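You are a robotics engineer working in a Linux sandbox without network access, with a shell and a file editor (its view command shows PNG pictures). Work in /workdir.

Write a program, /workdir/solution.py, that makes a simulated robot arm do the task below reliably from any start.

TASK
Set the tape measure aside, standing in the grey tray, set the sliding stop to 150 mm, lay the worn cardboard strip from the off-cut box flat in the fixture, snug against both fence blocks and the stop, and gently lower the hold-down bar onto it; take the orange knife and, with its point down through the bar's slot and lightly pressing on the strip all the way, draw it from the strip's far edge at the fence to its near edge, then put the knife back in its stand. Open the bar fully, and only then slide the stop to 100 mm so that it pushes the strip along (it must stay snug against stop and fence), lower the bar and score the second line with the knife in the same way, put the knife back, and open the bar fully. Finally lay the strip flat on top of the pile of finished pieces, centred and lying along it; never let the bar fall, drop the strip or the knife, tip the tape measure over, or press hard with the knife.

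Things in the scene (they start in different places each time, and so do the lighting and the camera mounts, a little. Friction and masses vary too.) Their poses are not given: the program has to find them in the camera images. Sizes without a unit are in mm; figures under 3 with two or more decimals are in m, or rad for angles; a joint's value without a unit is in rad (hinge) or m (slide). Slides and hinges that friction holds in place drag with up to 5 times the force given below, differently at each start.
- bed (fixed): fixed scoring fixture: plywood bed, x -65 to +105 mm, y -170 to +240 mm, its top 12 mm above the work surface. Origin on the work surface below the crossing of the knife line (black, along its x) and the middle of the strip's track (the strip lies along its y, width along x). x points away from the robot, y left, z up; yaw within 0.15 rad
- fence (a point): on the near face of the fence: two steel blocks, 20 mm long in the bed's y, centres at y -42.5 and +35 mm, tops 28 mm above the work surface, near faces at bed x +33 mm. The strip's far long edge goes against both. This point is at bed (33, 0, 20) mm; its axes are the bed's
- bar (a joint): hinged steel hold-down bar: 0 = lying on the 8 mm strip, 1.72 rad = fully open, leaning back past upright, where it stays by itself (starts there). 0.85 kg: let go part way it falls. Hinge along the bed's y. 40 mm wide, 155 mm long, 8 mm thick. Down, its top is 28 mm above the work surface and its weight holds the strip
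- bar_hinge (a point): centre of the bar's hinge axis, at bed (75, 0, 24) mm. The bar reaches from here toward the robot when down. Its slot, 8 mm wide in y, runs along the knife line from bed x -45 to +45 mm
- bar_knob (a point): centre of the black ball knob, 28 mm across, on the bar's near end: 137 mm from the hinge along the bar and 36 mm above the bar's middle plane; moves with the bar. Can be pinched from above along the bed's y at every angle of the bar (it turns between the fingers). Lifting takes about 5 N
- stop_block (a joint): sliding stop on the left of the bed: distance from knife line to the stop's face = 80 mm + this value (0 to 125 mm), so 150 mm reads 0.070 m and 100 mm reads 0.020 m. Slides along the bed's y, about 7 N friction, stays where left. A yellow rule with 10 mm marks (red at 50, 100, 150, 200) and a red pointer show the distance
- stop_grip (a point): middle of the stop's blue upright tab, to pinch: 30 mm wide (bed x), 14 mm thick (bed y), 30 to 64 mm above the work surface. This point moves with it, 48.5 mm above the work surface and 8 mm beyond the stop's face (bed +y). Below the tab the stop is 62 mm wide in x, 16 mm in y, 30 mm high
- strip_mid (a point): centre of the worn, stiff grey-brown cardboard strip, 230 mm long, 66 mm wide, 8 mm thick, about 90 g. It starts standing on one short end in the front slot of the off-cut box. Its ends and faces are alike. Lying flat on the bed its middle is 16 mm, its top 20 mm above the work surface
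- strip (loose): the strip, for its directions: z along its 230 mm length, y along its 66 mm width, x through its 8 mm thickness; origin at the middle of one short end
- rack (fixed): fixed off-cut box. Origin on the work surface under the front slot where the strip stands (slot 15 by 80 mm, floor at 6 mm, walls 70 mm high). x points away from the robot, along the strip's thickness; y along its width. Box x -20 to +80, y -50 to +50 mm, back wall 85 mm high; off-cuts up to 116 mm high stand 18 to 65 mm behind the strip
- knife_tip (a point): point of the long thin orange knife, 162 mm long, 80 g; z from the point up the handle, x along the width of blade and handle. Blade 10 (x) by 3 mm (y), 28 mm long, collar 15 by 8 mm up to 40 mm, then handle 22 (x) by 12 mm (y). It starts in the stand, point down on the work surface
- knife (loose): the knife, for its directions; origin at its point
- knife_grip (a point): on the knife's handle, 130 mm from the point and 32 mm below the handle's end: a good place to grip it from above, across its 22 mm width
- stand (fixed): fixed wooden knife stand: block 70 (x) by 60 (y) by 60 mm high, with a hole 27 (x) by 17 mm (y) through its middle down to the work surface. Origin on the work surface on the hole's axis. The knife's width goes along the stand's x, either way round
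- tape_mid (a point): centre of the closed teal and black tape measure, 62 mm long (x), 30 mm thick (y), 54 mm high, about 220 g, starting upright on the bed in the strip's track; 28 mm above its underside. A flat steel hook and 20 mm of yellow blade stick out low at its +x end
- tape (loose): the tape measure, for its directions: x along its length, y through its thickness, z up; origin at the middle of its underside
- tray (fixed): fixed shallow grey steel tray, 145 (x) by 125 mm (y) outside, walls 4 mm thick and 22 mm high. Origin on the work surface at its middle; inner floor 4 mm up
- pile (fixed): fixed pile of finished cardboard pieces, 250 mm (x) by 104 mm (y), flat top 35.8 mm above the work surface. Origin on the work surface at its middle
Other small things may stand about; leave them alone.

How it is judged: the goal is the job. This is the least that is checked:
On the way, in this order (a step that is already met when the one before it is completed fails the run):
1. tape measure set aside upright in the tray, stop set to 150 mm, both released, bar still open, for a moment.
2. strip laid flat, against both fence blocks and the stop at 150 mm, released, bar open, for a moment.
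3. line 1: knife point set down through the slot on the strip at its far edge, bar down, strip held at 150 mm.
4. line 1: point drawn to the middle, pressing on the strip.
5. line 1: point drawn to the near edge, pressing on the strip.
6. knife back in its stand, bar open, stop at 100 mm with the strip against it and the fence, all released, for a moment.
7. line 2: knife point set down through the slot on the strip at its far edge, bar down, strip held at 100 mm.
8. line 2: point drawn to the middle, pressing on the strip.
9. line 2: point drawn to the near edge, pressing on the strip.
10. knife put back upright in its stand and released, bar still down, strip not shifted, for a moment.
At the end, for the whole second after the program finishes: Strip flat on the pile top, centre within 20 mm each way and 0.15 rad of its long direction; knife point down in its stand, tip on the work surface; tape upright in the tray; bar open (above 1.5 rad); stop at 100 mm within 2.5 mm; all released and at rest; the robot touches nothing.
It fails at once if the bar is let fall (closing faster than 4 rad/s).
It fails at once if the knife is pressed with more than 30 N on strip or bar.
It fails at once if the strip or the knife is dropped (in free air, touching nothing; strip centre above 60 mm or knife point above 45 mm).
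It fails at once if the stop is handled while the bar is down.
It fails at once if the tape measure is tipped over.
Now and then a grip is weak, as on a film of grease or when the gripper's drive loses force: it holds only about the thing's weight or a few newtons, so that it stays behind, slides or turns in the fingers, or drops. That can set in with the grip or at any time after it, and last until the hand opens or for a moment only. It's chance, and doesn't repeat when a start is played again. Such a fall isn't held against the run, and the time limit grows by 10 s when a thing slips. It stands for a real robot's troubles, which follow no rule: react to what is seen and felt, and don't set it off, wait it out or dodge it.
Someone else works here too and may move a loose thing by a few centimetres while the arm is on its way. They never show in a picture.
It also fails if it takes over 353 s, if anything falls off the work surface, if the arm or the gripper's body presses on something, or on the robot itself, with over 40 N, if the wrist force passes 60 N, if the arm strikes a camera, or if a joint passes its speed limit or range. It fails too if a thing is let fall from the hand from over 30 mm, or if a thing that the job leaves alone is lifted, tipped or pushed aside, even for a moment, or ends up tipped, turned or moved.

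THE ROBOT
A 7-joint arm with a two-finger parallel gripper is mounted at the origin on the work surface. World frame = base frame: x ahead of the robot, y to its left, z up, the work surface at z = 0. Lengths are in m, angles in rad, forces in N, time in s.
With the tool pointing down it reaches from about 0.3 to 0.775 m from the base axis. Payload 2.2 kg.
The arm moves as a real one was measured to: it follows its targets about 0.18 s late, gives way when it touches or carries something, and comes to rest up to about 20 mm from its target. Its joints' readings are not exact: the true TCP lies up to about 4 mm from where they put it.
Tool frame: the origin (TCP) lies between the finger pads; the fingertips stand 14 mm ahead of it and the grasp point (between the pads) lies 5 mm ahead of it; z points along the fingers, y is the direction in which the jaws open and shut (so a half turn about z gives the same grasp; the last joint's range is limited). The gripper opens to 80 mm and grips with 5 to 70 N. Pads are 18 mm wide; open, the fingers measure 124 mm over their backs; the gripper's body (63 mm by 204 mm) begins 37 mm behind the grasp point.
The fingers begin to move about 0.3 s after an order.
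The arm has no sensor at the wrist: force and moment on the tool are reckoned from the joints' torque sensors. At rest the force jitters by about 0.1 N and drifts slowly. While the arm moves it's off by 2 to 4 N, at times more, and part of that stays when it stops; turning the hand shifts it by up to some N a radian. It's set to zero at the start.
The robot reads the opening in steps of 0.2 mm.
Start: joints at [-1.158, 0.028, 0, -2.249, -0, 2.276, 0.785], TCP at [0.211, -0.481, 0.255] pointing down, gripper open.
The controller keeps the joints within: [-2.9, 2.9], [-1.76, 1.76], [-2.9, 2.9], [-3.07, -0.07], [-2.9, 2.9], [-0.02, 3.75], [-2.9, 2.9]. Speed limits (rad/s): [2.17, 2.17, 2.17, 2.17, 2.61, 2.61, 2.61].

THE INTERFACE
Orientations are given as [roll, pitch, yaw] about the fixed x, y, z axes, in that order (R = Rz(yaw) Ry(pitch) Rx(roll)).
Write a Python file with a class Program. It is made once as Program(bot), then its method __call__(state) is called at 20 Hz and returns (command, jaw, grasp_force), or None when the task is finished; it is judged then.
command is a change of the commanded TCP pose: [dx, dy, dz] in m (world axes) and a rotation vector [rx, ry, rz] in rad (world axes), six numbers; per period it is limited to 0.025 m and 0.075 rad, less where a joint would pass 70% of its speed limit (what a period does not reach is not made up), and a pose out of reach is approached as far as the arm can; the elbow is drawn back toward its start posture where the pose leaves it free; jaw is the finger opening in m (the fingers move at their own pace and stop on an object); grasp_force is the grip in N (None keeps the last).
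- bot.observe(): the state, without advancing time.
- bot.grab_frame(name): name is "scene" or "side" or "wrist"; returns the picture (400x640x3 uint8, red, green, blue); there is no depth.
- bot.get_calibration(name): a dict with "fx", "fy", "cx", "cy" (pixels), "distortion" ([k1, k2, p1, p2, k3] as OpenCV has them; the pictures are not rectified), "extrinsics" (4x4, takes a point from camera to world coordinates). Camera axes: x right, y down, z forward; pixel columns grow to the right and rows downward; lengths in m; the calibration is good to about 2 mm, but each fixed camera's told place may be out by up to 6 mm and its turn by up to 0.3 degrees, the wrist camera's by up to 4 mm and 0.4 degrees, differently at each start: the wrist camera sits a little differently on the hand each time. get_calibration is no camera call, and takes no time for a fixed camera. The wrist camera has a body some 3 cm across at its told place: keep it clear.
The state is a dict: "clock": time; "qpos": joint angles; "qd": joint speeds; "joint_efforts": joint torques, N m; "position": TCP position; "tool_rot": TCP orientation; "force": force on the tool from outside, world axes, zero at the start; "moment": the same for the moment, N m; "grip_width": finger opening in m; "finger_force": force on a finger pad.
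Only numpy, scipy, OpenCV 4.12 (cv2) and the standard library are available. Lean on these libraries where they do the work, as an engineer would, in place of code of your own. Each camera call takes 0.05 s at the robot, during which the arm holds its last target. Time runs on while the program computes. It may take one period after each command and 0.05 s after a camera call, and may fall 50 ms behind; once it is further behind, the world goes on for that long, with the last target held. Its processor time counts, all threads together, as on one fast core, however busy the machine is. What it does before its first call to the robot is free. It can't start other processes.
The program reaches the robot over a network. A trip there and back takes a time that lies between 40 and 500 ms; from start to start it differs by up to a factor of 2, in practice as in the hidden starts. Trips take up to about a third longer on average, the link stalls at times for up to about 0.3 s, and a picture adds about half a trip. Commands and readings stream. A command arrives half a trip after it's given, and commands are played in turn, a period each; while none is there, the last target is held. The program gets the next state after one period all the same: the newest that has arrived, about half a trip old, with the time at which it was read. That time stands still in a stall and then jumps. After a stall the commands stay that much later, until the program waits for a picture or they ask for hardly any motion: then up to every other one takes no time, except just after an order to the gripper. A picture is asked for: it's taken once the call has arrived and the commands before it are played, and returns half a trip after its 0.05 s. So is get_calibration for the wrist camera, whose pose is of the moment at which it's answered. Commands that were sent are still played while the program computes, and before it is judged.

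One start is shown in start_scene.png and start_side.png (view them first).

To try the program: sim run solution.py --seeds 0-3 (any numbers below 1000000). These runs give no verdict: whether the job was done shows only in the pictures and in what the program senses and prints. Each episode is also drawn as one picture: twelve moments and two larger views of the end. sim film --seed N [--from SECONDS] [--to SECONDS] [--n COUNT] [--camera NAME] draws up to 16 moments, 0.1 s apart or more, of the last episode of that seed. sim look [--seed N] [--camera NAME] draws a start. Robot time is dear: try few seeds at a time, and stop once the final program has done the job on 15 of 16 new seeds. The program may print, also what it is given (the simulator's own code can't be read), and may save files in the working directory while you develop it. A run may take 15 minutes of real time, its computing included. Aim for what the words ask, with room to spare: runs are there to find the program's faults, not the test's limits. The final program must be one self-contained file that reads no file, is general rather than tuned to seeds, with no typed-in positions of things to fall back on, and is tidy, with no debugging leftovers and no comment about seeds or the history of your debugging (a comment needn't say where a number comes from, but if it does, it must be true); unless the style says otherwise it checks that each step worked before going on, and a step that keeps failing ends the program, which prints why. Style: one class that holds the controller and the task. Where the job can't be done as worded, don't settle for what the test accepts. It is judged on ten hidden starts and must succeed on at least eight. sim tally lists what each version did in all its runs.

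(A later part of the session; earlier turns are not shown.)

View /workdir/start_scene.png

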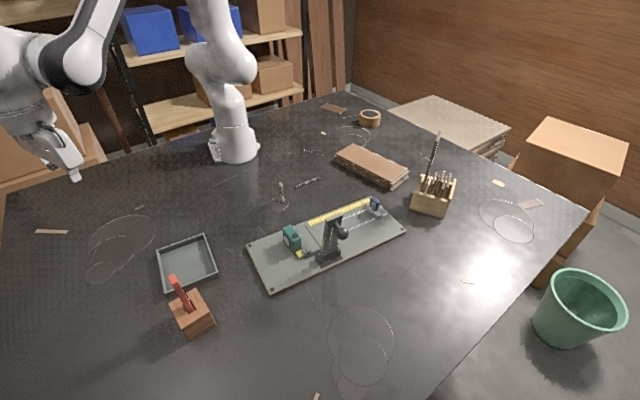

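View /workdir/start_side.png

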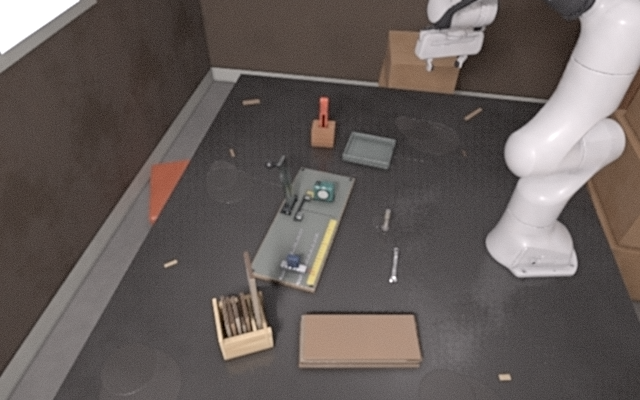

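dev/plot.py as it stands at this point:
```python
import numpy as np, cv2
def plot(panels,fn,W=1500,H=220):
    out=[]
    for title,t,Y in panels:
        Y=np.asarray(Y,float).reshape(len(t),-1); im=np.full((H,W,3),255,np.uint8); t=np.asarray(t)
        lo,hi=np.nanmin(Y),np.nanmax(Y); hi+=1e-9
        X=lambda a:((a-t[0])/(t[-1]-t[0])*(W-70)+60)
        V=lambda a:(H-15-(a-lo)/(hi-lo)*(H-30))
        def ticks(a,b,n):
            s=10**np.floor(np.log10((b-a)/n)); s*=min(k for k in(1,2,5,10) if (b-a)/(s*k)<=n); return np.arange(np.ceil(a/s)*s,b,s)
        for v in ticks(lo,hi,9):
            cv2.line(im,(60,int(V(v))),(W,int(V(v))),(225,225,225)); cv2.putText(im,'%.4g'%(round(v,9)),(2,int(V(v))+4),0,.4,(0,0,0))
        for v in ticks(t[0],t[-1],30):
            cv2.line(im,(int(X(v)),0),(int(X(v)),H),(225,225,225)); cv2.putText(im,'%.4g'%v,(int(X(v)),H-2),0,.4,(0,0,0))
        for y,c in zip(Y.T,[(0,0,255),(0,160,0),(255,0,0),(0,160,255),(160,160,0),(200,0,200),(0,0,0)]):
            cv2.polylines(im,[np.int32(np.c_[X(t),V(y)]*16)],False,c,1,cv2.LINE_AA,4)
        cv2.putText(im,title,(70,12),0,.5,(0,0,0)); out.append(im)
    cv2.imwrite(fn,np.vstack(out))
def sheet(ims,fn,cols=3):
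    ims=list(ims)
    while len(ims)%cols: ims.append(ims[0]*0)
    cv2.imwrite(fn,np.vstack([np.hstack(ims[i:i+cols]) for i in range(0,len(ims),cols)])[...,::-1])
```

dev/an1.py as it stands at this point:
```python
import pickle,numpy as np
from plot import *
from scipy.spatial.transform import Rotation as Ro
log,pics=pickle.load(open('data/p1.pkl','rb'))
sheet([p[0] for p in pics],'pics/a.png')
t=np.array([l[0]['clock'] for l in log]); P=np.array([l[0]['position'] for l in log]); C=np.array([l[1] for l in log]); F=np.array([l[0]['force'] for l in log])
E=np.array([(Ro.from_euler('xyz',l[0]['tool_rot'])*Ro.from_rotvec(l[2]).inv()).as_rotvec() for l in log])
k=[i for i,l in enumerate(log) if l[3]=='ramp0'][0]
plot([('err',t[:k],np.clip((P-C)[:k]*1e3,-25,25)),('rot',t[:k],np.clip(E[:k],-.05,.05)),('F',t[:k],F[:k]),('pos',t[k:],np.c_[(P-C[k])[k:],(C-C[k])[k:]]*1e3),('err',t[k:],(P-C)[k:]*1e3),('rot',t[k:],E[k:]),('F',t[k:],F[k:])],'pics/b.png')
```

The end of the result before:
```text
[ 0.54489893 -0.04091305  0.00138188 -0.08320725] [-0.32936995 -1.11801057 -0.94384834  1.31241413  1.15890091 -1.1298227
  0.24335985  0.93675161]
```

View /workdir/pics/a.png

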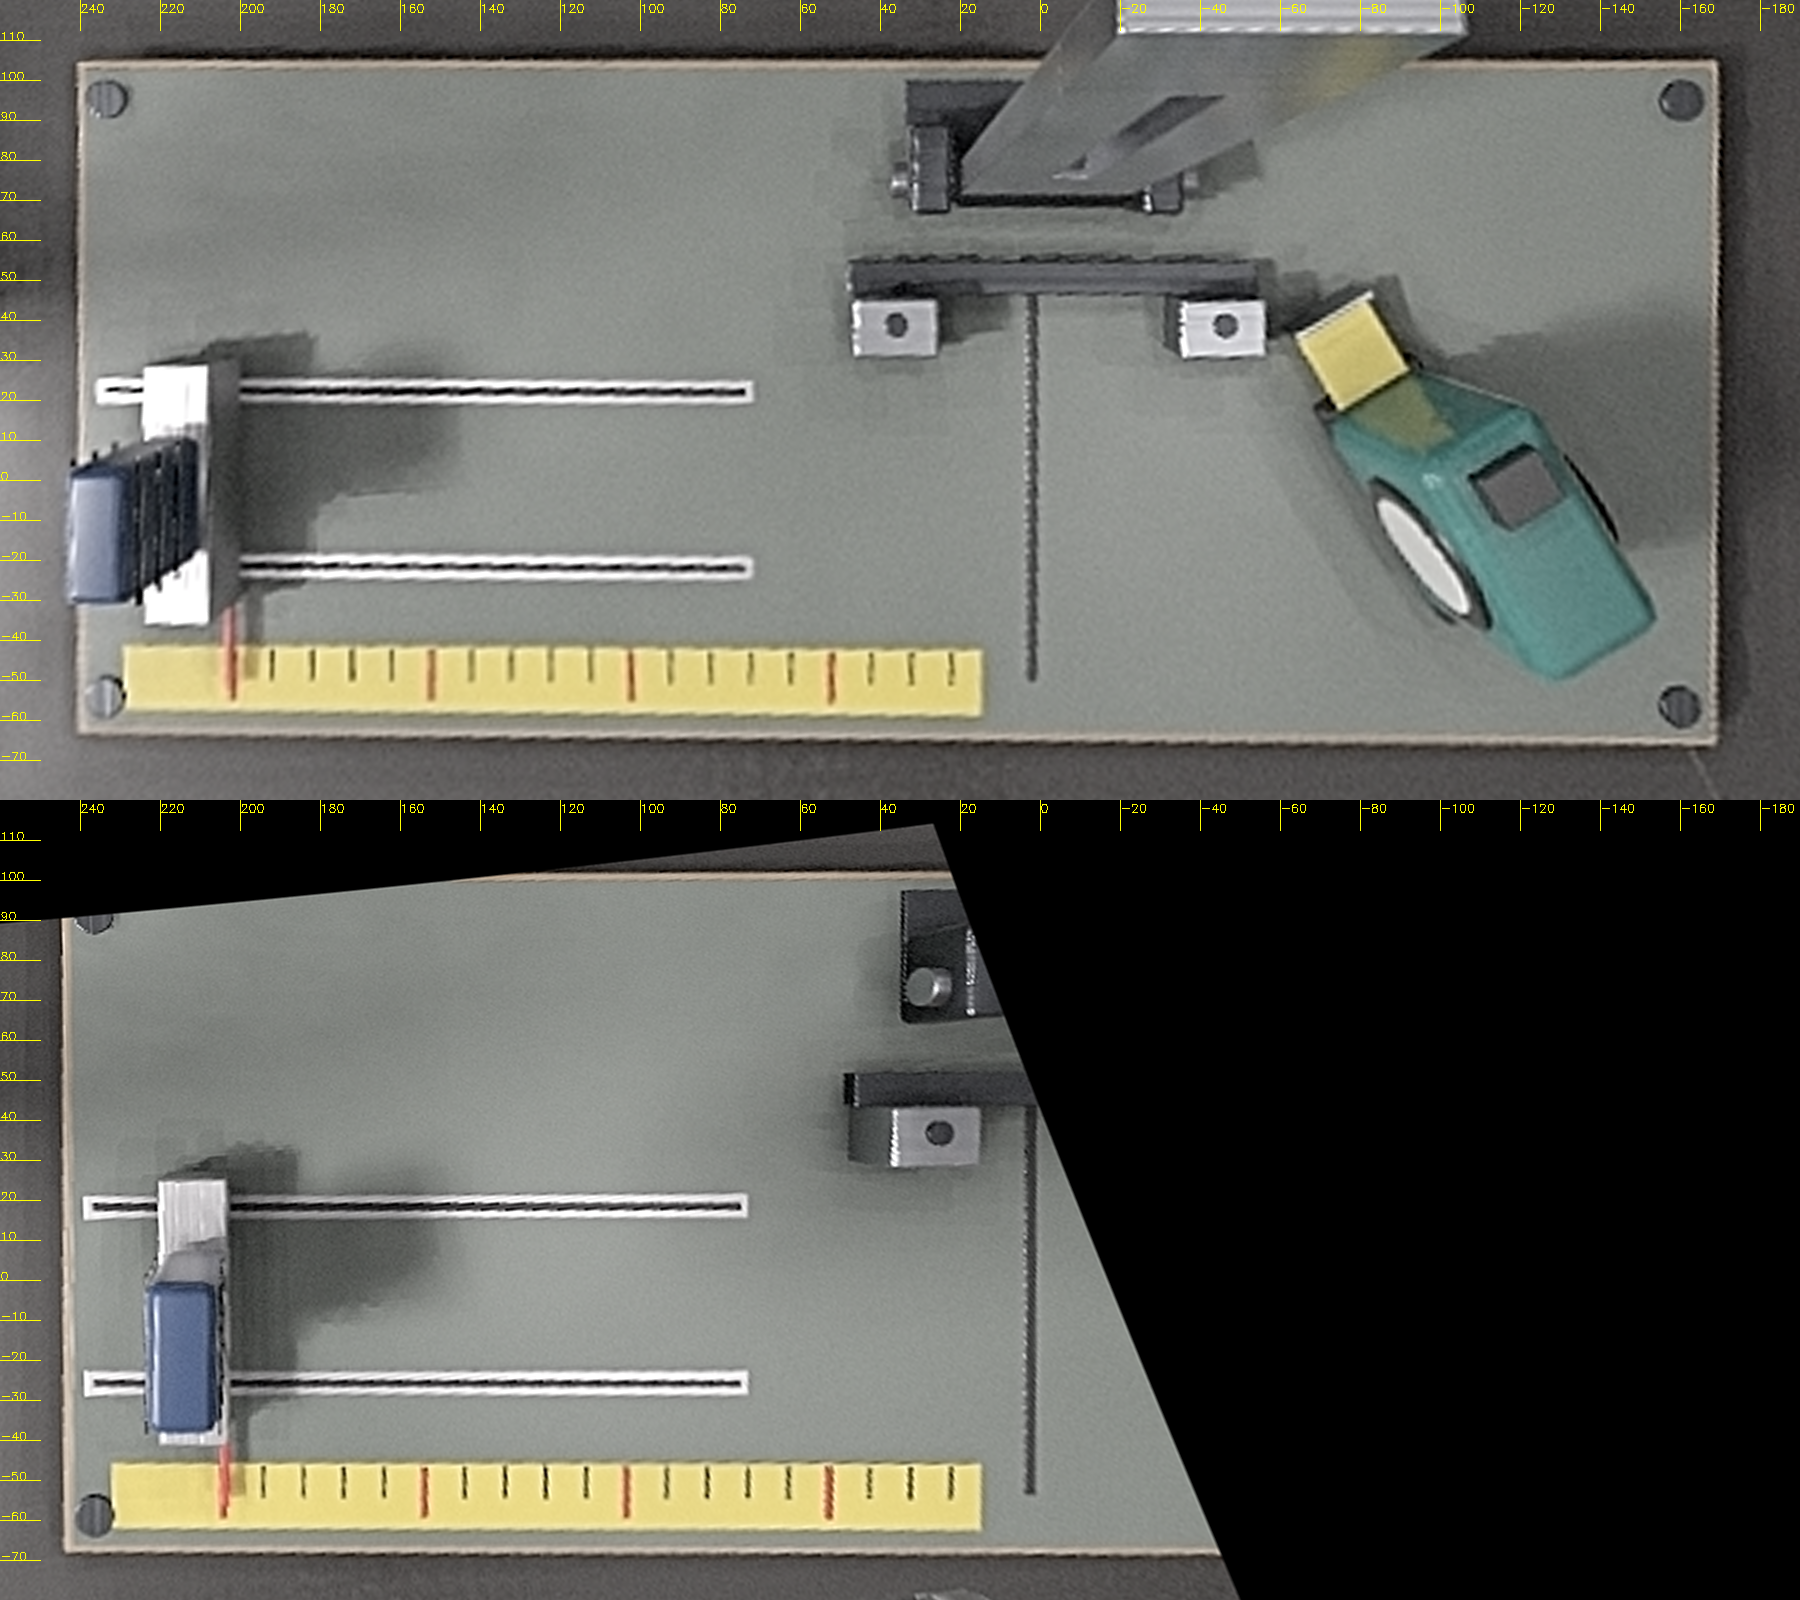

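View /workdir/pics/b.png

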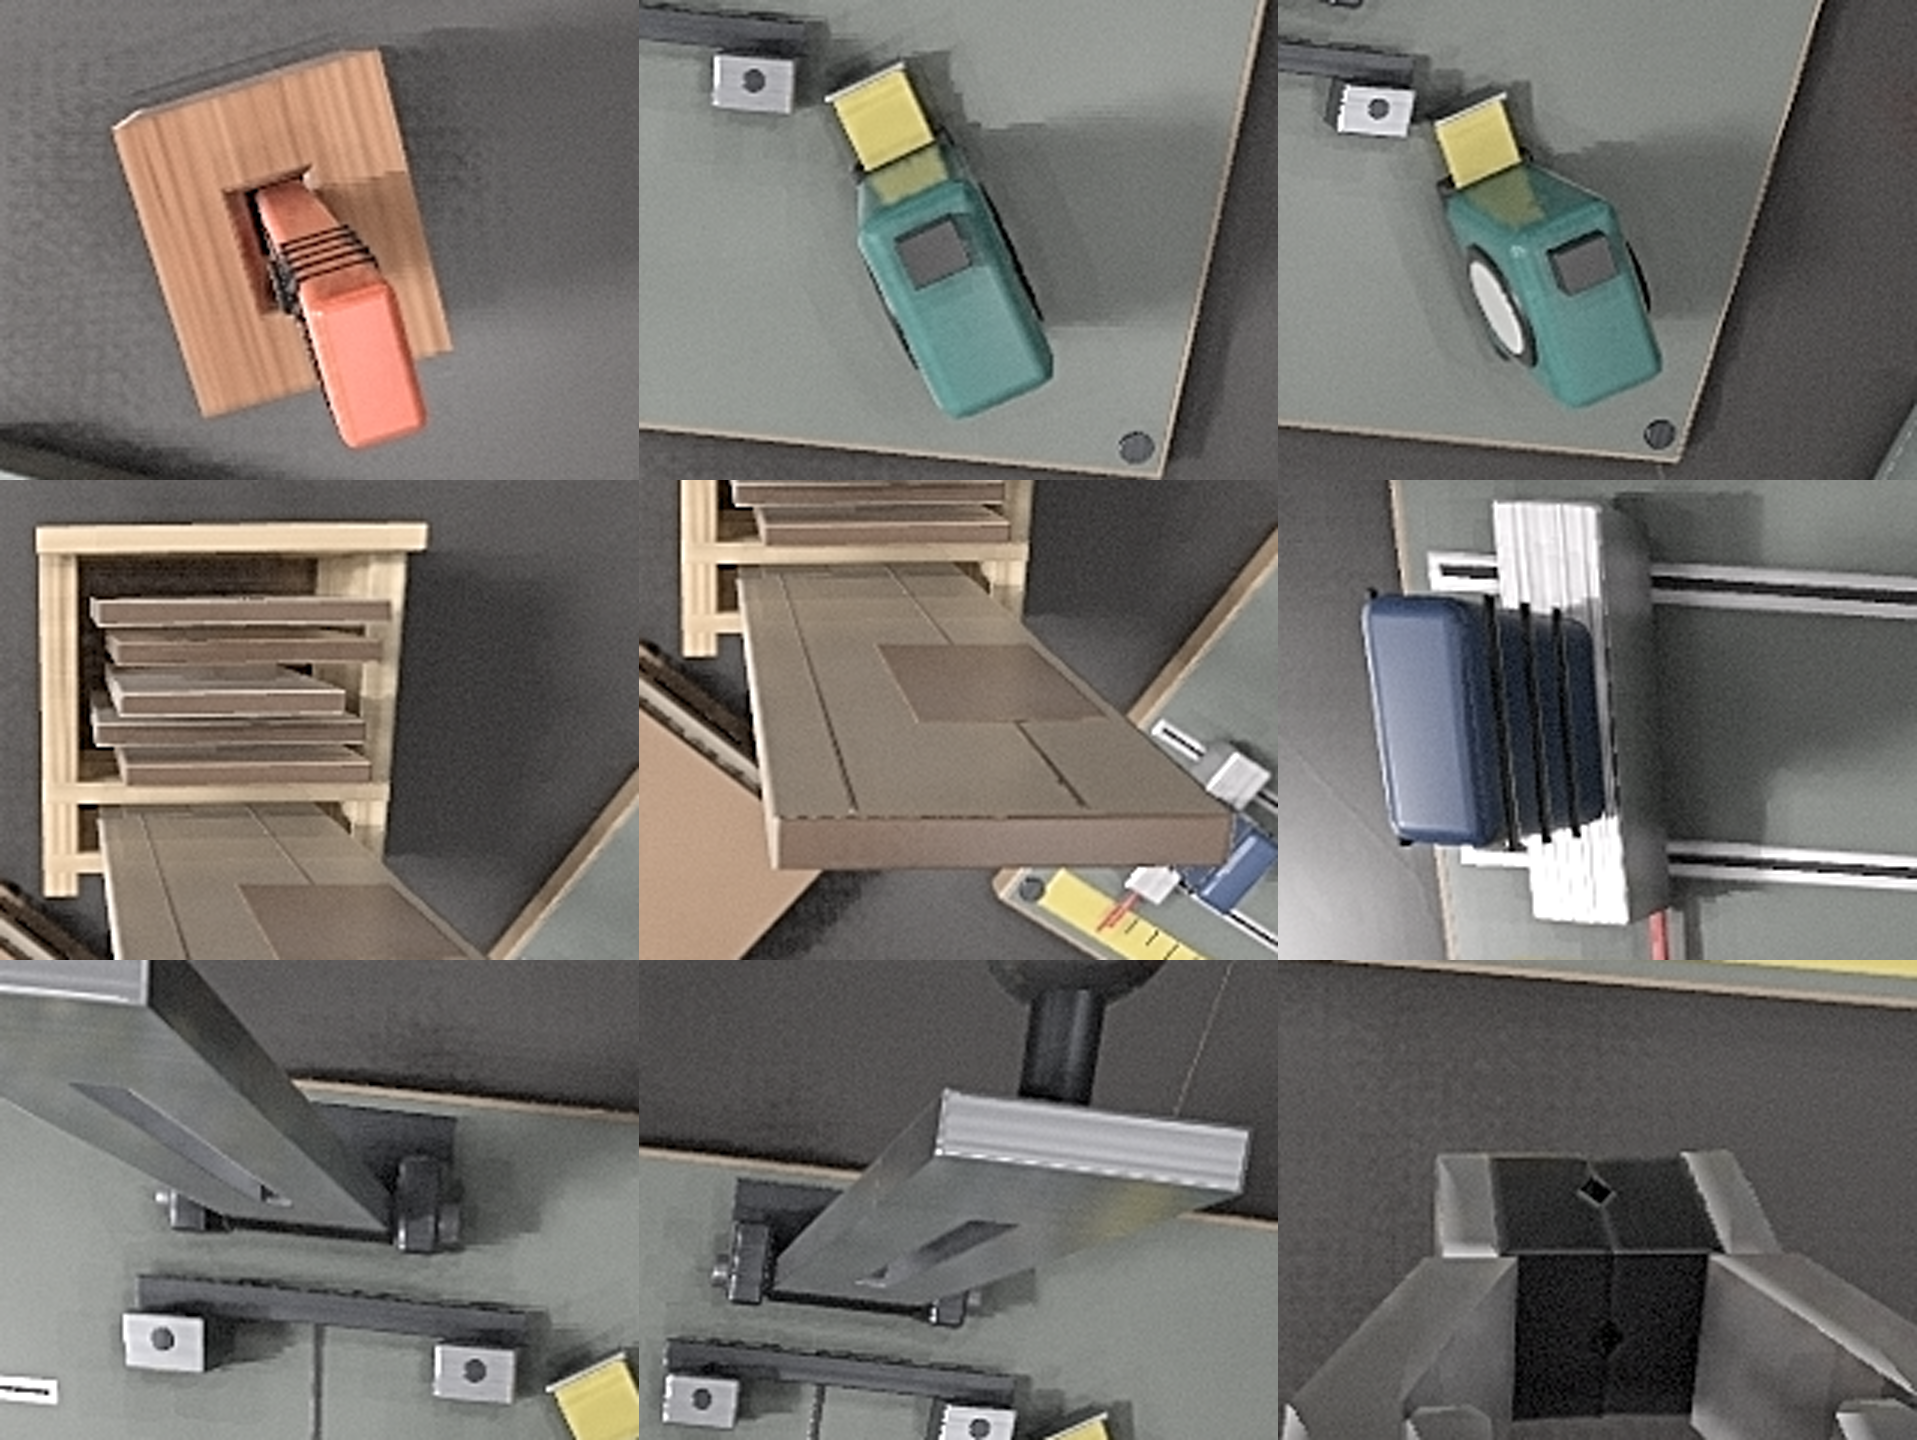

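```bash
mkdir -p /workdir/src; cd /workdir; cat > src/a_vision.py <<'E'
"""Scores two lines on a cardboard strip in a fixture, with a 7-joint arm and three cameras.

Things are found by fitting the edges of their known shapes to the pictures: roughly in the side
camera, then closely in the wrist camera, whose mount is calibrated on the fixture's markings.
Lengths are in m, except in the shapes, which are in mm.
"""
from collections import namedtuple

import cv2
import numpy as np
from scipy.ndimage import gaussian_filter1d
from scipy.optimize import least_squares
from scipy.spatial.transform import Rotation

MM = 1e-3
X, Y, Z = np.eye(3)


# ---------------------------------------------------------------- poses

def pose(position=(0, 0, 0), rotvec=(0, 0, 0)):
    T = np.eye(4)
    T[:3, :3] = cv2.Rodrigues(np.array(rotvec, float))[0]
    T[:3, 3] = position
    return T


def flat(x, y, yaw, z=0.0):
    return pose((x, y, z), yaw * Z)


def apply(T, points):
    return np.asarray(points) @ T[:3, :3].T + T[:3, 3]


def inverse(T):
    return np.linalg.inv(T)


def rotvec(R):
    return Rotation.from_matrix(R).as_rotvec()


def heading(T, axis=0):
    return np.arctan2(T[1, axis], T[0, axis])


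def nearest_half_turn(yaw, to):
    return to + (yaw - to + np.pi / 2) % np.pi - np.pi / 2


def hand(position, yaw, lean=0.0):
    """Tool pose pointing down, camera side toward yaw, fingers swung that way by lean."""
    return pose(position, yaw * Z) @ pose(rotvec=-lean * Y) @ pose(rotvec=np.pi * X)


def shifted(T, offset):
    return pose(offset) @ T


# ---------------------------------------------------------------- shapes

# A tint weighs the logarithms of red, green and blue, so that its steps don't depend on the light.
BRIGHT = np.array([1, 1, 1]) / 3
WARM = np.array([2.0, 0, -2.0])
YELLOW = np.array([0.5, 0.5, -1.0])
RED = np.array([2.0, -2.0, 0])
TEAL = -RED / 2
BLUE = -WARM / 2
ANY = np.zeros(3)

# Points on edges. inner: toward the side that has more of the tint. faces: normals of the two
# faces that meet there. kind: STEP shows if either face does, OUTLINE if just one does; a LINE is
# a thin stripe.
Shape = namedtuple("Shape", "point along inner faces tint kind")
STEP, OUTLINE, LINE = range(3)


def join(*shapes):
    return Shape(*map(np.concatenate, zip(*shapes)))


def subset(shape, keep):
    return Shape(*(field[keep] for field in shape))


def edge(a, b, inner, tint, kind=STEP, gap=6, faces=(Z, Z)):
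    a, b = np.array(a, float), np.array(b, float)
    length = np.linalg.norm(b - a)
    n = max(2, round(length / gap))
    points = a + np.outer((np.arange(n) + 0.5) / n, b - a)
    same = ((b - a) / length, inner, faces, tint, kind)
    return Shape(points * MM, *(np.repeat([v], n, axis=0) for v in same))


def rectangle(x, y, z, tint, gap=6):
    return join(*(edge((x[i], y[0], z), (x[i], y[1], z), s * X, tint, gap=gap) for i, s in ((0, 1), (1, -1))),
                *(edge((x[0], y[i], z), (x[1], y[i], z), s * Y, tint, gap=gap) for i, s in ((0, 1), (1, -1))))


def box(x, y, z, tint, gap=6, kind=OUTLINE, rounding=0.0):
    limits, axes, edges = np.array([x, y, z], float), np.eye(3), []
    for k in range(3):
        i, j = (k + 1) % 3, (k + 2) % 3
        for si, sj in ((0, 0), (0, 1), (1, 0), (1, 1)):
            faces = np.array([axes[i] * (2 * si - 1), axes[j] * (2 * sj - 1)])
            base = axes[i] * limits[i, si] + axes[j] * limits[j, sj] - 0.25 * rounding * faces.sum(0)
            a, b = (base + axes[k] * end for end in limits[k] + (rounding, -rounding))
            edges.append(edge(a, b, -faces.sum(0), tint, kind, gap, faces))
    return join(*edges)


RULE = rectangle((-58, -42), (12, 227), 12.4, YELLOW)
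BED = join(RULE,
           rectangle((-65, 105), (-170, 240), 12, WARM, gap=10),
           *(edge((x, 74, 12.4), (x, 230, 12.4), X, -BRIGHT, LINE) for x in (-22, 22)),
           edge((-49, 0, 12.2), (45, 0, 12.2), Y, -BRIGHT, LINE, gap=4),
           *(edge((-49, y, 12.6), (-43, y, 12.6), Y, -BRIGHT, LINE, gap=3) for y in range(20, 200, 10)))


# ---------------------------------------------------------------- vision

class View:
    """A picture, with the lens and the pose of the camera that took it."""

    def __init__(self, image, lens, camera, tool=None):
        self.image, self.lens, self.camera, self.tool = image, lens, camera, tool
        self.log = np.log(image.astype(np.float32) + 12)
        self.matrix = np.array([[lens["fx"], 0, lens["cx"]], [0, lens["fy"], lens["cy"]], [0, 0, 1]])

    def project(self, points, camera=None):
        p = apply(inverse(self.camera if camera is None else camera), points)
        xy = np.clip(p[..., :2] / np.maximum(p[..., 2:], 1e-3), -1.6, 1.6)
        r2 = (xy * xy).sum(-1, keepdims=True)
        k1, k2, _, _, k3 = self.lens["distortion"]
        return xy * (1 + r2 * (k1 + r2 * (k2 + r2 * k3))) * self.matrix.diagonal()[:2] + self.matrix[:2, 2]

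    def on_plane(self, pixels, z):
        """Where the rays through the pixels meet the level plane at height z."""
        xy = cv2.undistortPoints(np.float64(pixels).reshape(-1, 1, 2), self.matrix, self.lens["distortion"])[:, 0]
        rays = np.c_[xy, np.ones(len(xy))] @ self.camera[:3, :3].T
        return self.camera[:3, 3] + rays * (z - self.camera[2, 3]) / rays[:, 2:]

    def sample(self, pixels, image=None):
        """Log colours at a 2-D array of pixels; NaN outside the picture."""
        return cv2.remap(self.log if image is None else image, np.float32(pixels), None, cv2.INTER_LINEAR,
                         borderMode=cv2.BORDER_CONSTANT, borderValue=(np.nan,) * 3)

    def tint(self, tint, blur=1.0):
        return cv2.GaussianBlur(self.log @ np.float32(tint), (0, 0), blur)


class Trace:
    """The strength of a shape's edges across their expected place in a view."""

    PITCH = 0.5

    def __init__(self, view, shape, T, reach):
        toward = apply(inverse(T), view.camera[:3, 3]) - shape.point
        showing = (np.einsum("nij,nj->ni", shape.faces, toward) > 0).sum(1)
        pixel = view.project(apply(T, shape.point))
        inside = ((pixel > 3) & (pixel < np.array(view.image.shape[1::-1]) - 4)).all(1)
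        keep = inside & np.where(shape.kind == OUTLINE, showing == 1, showing > 0)
        self.view, self.shape, self.pixel = view, subset(shape, keep), pixel[keep]
        self.offsets = np.arange(-reach - 2, reach + 2.1, self.PITCH)
        self.normal, self.strength = np.zeros((0, 2)), np.zeros((0, len(self.offsets)))
        if keep.any():
            self.scan(T)

    def scan(self, T):
        view, shape = self.view, self.shape
        along, inner = (view.project(apply(T, shape.point + 1e-4 * d)) - self.pixel for d in (shape.along, shape.inner))
        along /= np.linalg.norm(along, axis=1, keepdims=True) + 1e-12
        normal = along[:, ::-1] * (1, -1)
        self.normal = normal * np.where((normal * inner).sum(1) < 0, -1, 1)[:, None]
        across = self.pixel[:, None] + self.offsets[:, None] * self.normal[:, None]
        colours = sum(view.sample(across + k * along[:, None]) for k in (-1.3, 0, 1.3)) / 3
        slope = 2 * gaussian_filter1d(colours, 1.6, axis=1, order=1, mode="nearest") / self.PITCH
        ridge = -3 * gaussian_filter1d(colours, 2.2, axis=1, order=2, mode="nearest") / self.PITCH ** 2
        strength = np.einsum("nkc,nc->nk", np.where((shape.kind == LINE)[:, None, None], ridge, slope), shape.tint)
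        plain = ~shape.tint.any(1)
        strength[plain] = np.sqrt((slope[plain] @ BRIGHT) ** 2 + (slope[plain] @ WARM) ** 2)
        self.strength = np.nan_to_num(strength)

    def shift(self, T, camera=None):
        """How far, in pixels, each edge point moves across its edge if the shape is at T."""
        return ((self.view.project(apply(T, self.shape.point), camera) - self.pixel) * self.normal).sum(1)

    def peaks(self):
        """Offset of the best nearby edge for each point, and its weight from 0 to 1."""
        s, rows = self.strength, np.arange(len(self.strength))
        top = (s[:, 1:-1] >= s[:, :-2]) & (s[:, 1:-1] > s[:, 2:]) & (s[:, 1:-1] > 0.06)
        near = np.exp(-(self.offsets[1:-1] / self.offsets[-1]) ** 2 * 1.5)
        k = np.argmax(top * np.sqrt(np.abs(s[:, 1:-1])) * near, axis=1) + 1
        a, b, c = s[rows, k - 1], s[rows, k], s[rows, k + 1]
        offset = self.offsets[k] + self.PITCH * np.clip(0.5 * (a - c) / np.minimum(a - 2 * b + c, -1e-6), -1, 1)
        return offset, top[rows, k - 1] * np.tanh(np.abs(b) / 0.2)


Fit = namedtuple("Fit", "pose values support")


def fit(views, shape, place, span):
    """Fits a shape, whose pose is place(values), with each value within about its span of zero.

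    support is the share of the shape's visible edge points that were found where the fit puts them.
    """
    span = np.array(span, float)
    values = np.zeros(len(span))

    def linearised(reach):
        traces = [Trace(view, shape, place(values), reach) for view in views]
        moved = [place(values + 0.01 * step) for step in np.diag(span)]
        return traces, np.vstack([np.transpose([t.shift(T) for T in moved]) for t in traces]) / 0.01

    _, slopes = linearised(0)
    if len(slopes) < 8:
        return Fit(place(values), values, 0.0)
    # Every combination on a grid is scored first, so that the nearest edge isn't taken for the right one.
    reach = min(np.ceil(np.abs(slopes).sum(1).max()), 80)
    traces, slopes = linearised(reach)
    sweep = np.percentile(np.abs(slopes), 90, axis=0)
    pitch = 1.5
    while np.prod(2 * np.floor(sweep / pitch) + 1) > 6000:
        pitch *= 1.15
    axes = [np.arange(-(s // pitch), s // pitch + 1) * pitch / max(s, pitch) for s in sweep]
    grid = np.stack(np.meshgrid(*axes), -1).reshape(-1, len(span))
    strength = np.tanh(np.maximum(np.vstack([t.strength for t in traces]), 0) / 0.35).astype(np.float32)
    strength = cv2.blur(cv2.dilate(strength, np.ones((1, 2 * int(pitch) + 1))), (3, 1))
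    index = np.clip((grid @ slopes.T + reach + 2) / Trace.PITCH + 0.5, 0, strength.shape[1] - 1).astype(int)
    score = strength[np.arange(len(slopes)), index].mean(1) - 0.01 * (grid ** 2).sum(1)
    values = grid[score.argmax()] * span

    for reach in (np.ceil(pitch) + 2, 2, 1):
        traces, slopes = linearised(reach)
        if len(slopes) < 8:
            return Fit(place(values), values, 0.0)
        offset, weight = np.hstack([t.peaks() for t in traces])
        step = np.zeros(len(span))
        for scale in (reach, 0.7 * reach, 0.7, 0.7):
            w = weight / (1 + ((slopes @ step - offset) / scale) ** 2)
            step = np.linalg.solve((slopes.T * w) @ slopes + np.eye(len(span)), (slopes.T * w) @ offset - values / span)
        values = values + step * span
    return Fit(place(values), values, np.mean((weight > 0.3) & (np.abs(slopes @ step - offset) < 1.3)))


def fit_flat(views, shape, T, shift, turn, rise=0.0):
    """Fits a shape that lies level near T; rise also lets its height vary."""
    span = [shift, shift, turn] + ([rise] if rise else [])
    return fit(views, shape, lambda v: T @ flat(*v), span)
E
cat > dev/vis.py <<'E'
import sys; sys.path.insert(0,'/workdir/src'); sys.path.insert(0,'/workdir/dev')
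import numpy as np, cv2, pickle, glob, time
np.set_printoptions(precision=4,suppress=True,linewidth=170)
from plot import *
def draw(M,view,items,k=1,crop=None):
    im=cv2.resize(view.image,None,fx=k,fy=k,interpolation=cv2.INTER_CUBIC) if k!=1 else view.image.copy()
    allp=[]
    for shape,T in items:
        t=M.Trace(view,shape,T,1)
        if not len(t.pixel): continue
        o,w=t.peaks(); allp.append(t.pixel)
        for p,oo,ww in zip(t.pixel,o,w):
            cv2.circle(im,tuple(np.int32(((p+.5)*k-.5)*16)),18,(0,255,0) if ww>.3 and abs(oo)<1.3 else (255,0,255),-1,cv2.LINE_AA,4)
    if crop:
        c=(np.vstack(allp).min(0)+np.vstack(allp).max(0))/2*k if allp else np.array([320,200.])*k
        im=cv2.getRectSubPix(im,crop,(float(int(c[0]))+.5,float(int(c[1]))+.5))
    return im
E
cat > dev/an4.py <<'E'
from vis import *
import a_vision as M
from a_vision import *
log,pics=pickle.load(open('data/p1.pkl','rb'))
B=flat(.5449,-.039,-.083); ims=[]
for k in (2,3,4,5,8,9,10,11):
    im,c,_,st=pics[k]; v=View(im,c,c['extrinsics'])
    t=time.process_time()
    f=fit_flat([v],BED,B,.008,.01,.005); t=time.process_time()-t
    g=fit([v],BED,lambda x:f.pose@pose(x[:3],x[3:]),[.002]*3+[.01]*3)
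    print(k,st['position'],f.values*1e3,round(f.support,2),'|',(inverse(B)@g.pose)[:3,3]*1e3,rotvec((inverse(B)@g.pose)[:3,:3])*1e3,round(g.support,2),round(t,3))
    ims.append(draw(M,v,[(BED,g.pose)]))
    if k in(3,4,9):
        tr=Trace(v,BED,g.pose,1); o,w=tr.peaks(); px=np.linalg.norm(v.project(apply(g.pose,tr.shape.point+tr.shape.inner*1e-3))-tr.pixel,axis=1)
        key=[(int(kk),tuple(np.int32(i)),round(float(p@np.abs(i))*1e3)) for p,i,kk in zip(tr.shape.point,tr.shape.inner,tr.shape.kind)]
        print([(q[0],q[2],round(float(np.median([(o[i]/px[i])*sum(q[1]) for i in range(len(o)) if key[i]==q and w[i]>.3] or [9])),2)) for q in dict.fromkeys(key)])
sheet(ims,'pics/a.png')
E
python3 dev/an4.py
```

View /workdir/pics/a.png

```text
2 [ 0.5541 -0.1223  0.2138] [ 3.4082 -0.7479 -0.2177  3.1444] 0.72 | [ 2.8284 -0.6603  2.9499] [-20.5852  13.6909   2.3785] 0.86 0.046
3 [ 0.5643 -0.0021  0.2418] [ 1.0767  0.4216 -2.6438  6.2065] 0.81 | [0.6986 0.3089 5.6997] [-8.2942 12.6925 -2.5066] 0.85 0.082
[(0, -58, -0.39), (0, -42, -0.58), (0, 12, -0.28), (0, 227, -0.84), (0, -65, -0.41), (0, 105, 0.76), (0, -170, 0.52), (0, 240, -1.16), (2, -22, 0.65), (2, 22, -0.17), (2, 0, 0.29), (2, 20, 0.44), (2, 30, 0.43), (2, 40, 0.22), (2, 50, -0.04), (2, 60, -0.01), (2, 70, -0.22), (2, 80, -0.29), (2, 90, -0.41), (2, 100, -0.73), (2, 110, -0.75), (2, 120, -0.9), (2, 130, -1.13), (2, 140, -1.31), (2, 150, -1.53), (2, 160, -1.58), (2, 170, -1.74), (2, 180, -2.09), (2, 190, -2.0)]
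4 [0.5447 0.1373 0.1475] [-3.0724  3.0871 -1.2654  4.2863] 0.97 | [-3.1571  3.0519  4.1628] [ 2.9739 -0.4483 -2.541 ] 0.97 0.096
[(0, -58, -0.29), (0, -42, -0.35), (0, 12, -0.46), (0, 227, 0.6), (0, -65, 0.02), (0, 105, 0.47), (0, 240, -0.08), (2, -22, 0.59), (2, 22, -0.04), (2, 0, 0.09), (2, 20, 0.12), (2, 30, 0.14), (2, 40, 0.27), (2, 50, 0.03), (2, 60, 0.25), (2, 70, 0.2), (2, 80, 0.2), (2, 90, 0.2), (2, 100, 0.05), (2, 110, 0.02), (2, 120, -0.06), (2, 130, -0.09), (2, 140, -0.13), (2, 150, -0.37), (2, 160, -0.33), (2, 170, -0.44), (2, 180, -0.54), (2, 190, -0.63)]
5 [0.4567 0.1993 0.295 ] [-4.3177 -0.5414 -5.3755  9.0225] 0.96 | [-4.474 -0.271  8.916] [11.9946  1.6473 -5.7444] 0.97 0.048
8 [0.4238 0.1006 0.2753] [-2.2887 -4.5975 -4.5972  5.7854] 0.97 | [-2.2888 -4.5856  5.5048] [ 7.1472 -1.4697 -4.7194] 0.97 0.046
9 [0.4929 0.0689 0.1191] [-2.3326  2.4247  0.2088  2.9536] 0.89 | [-2.3429  2.4212  2.9291] [ 1.4819 -3.3169 -0.0722] 0.86 0.064
[(0, -58, -0.4), (0, -42, -0.32), (0, 12, 0.0), (0, 227, -0.04), (0, -65, 0.04), (0, 240, -0.72), (2, -22, 0.42), (2, 22, 0.21), (2, 0, -0.05), (2, 20, 0.21), (2, 30, 0.28), (2, 40, 0.27), (2, 50, 0.1), (2, 60, 0.19), (2, 70, 0.21), (2, 80, 0.26), (2, 90, 0.21), (2, 100, -0.04), (2, 110, 0.09), (2, 120, 0.09), (2, 130, -0.03), (2, 140, 0.02), (2, 150, -0.21), (2, 160, -0.23), (2, 170, -0.19), (2, 180, -0.28), (2, 190, -0.47)]
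10 [0.5006 0.0674 0.1119] [-2.3791  2.8086  1.2426  2.7158] 0.92 | [-2.334   2.8444  2.8639] [-1.8559 -3.0361  1.769 ] 0.92 0.065
11 [0.5125 0.0686 0.0252] [-1.5244  4.3829  5.553   1.7679] 0.77 | [-1.5758  4.4284  1.5782] [-0.8942  5.8602  5.9594] 0.77 0.077
```

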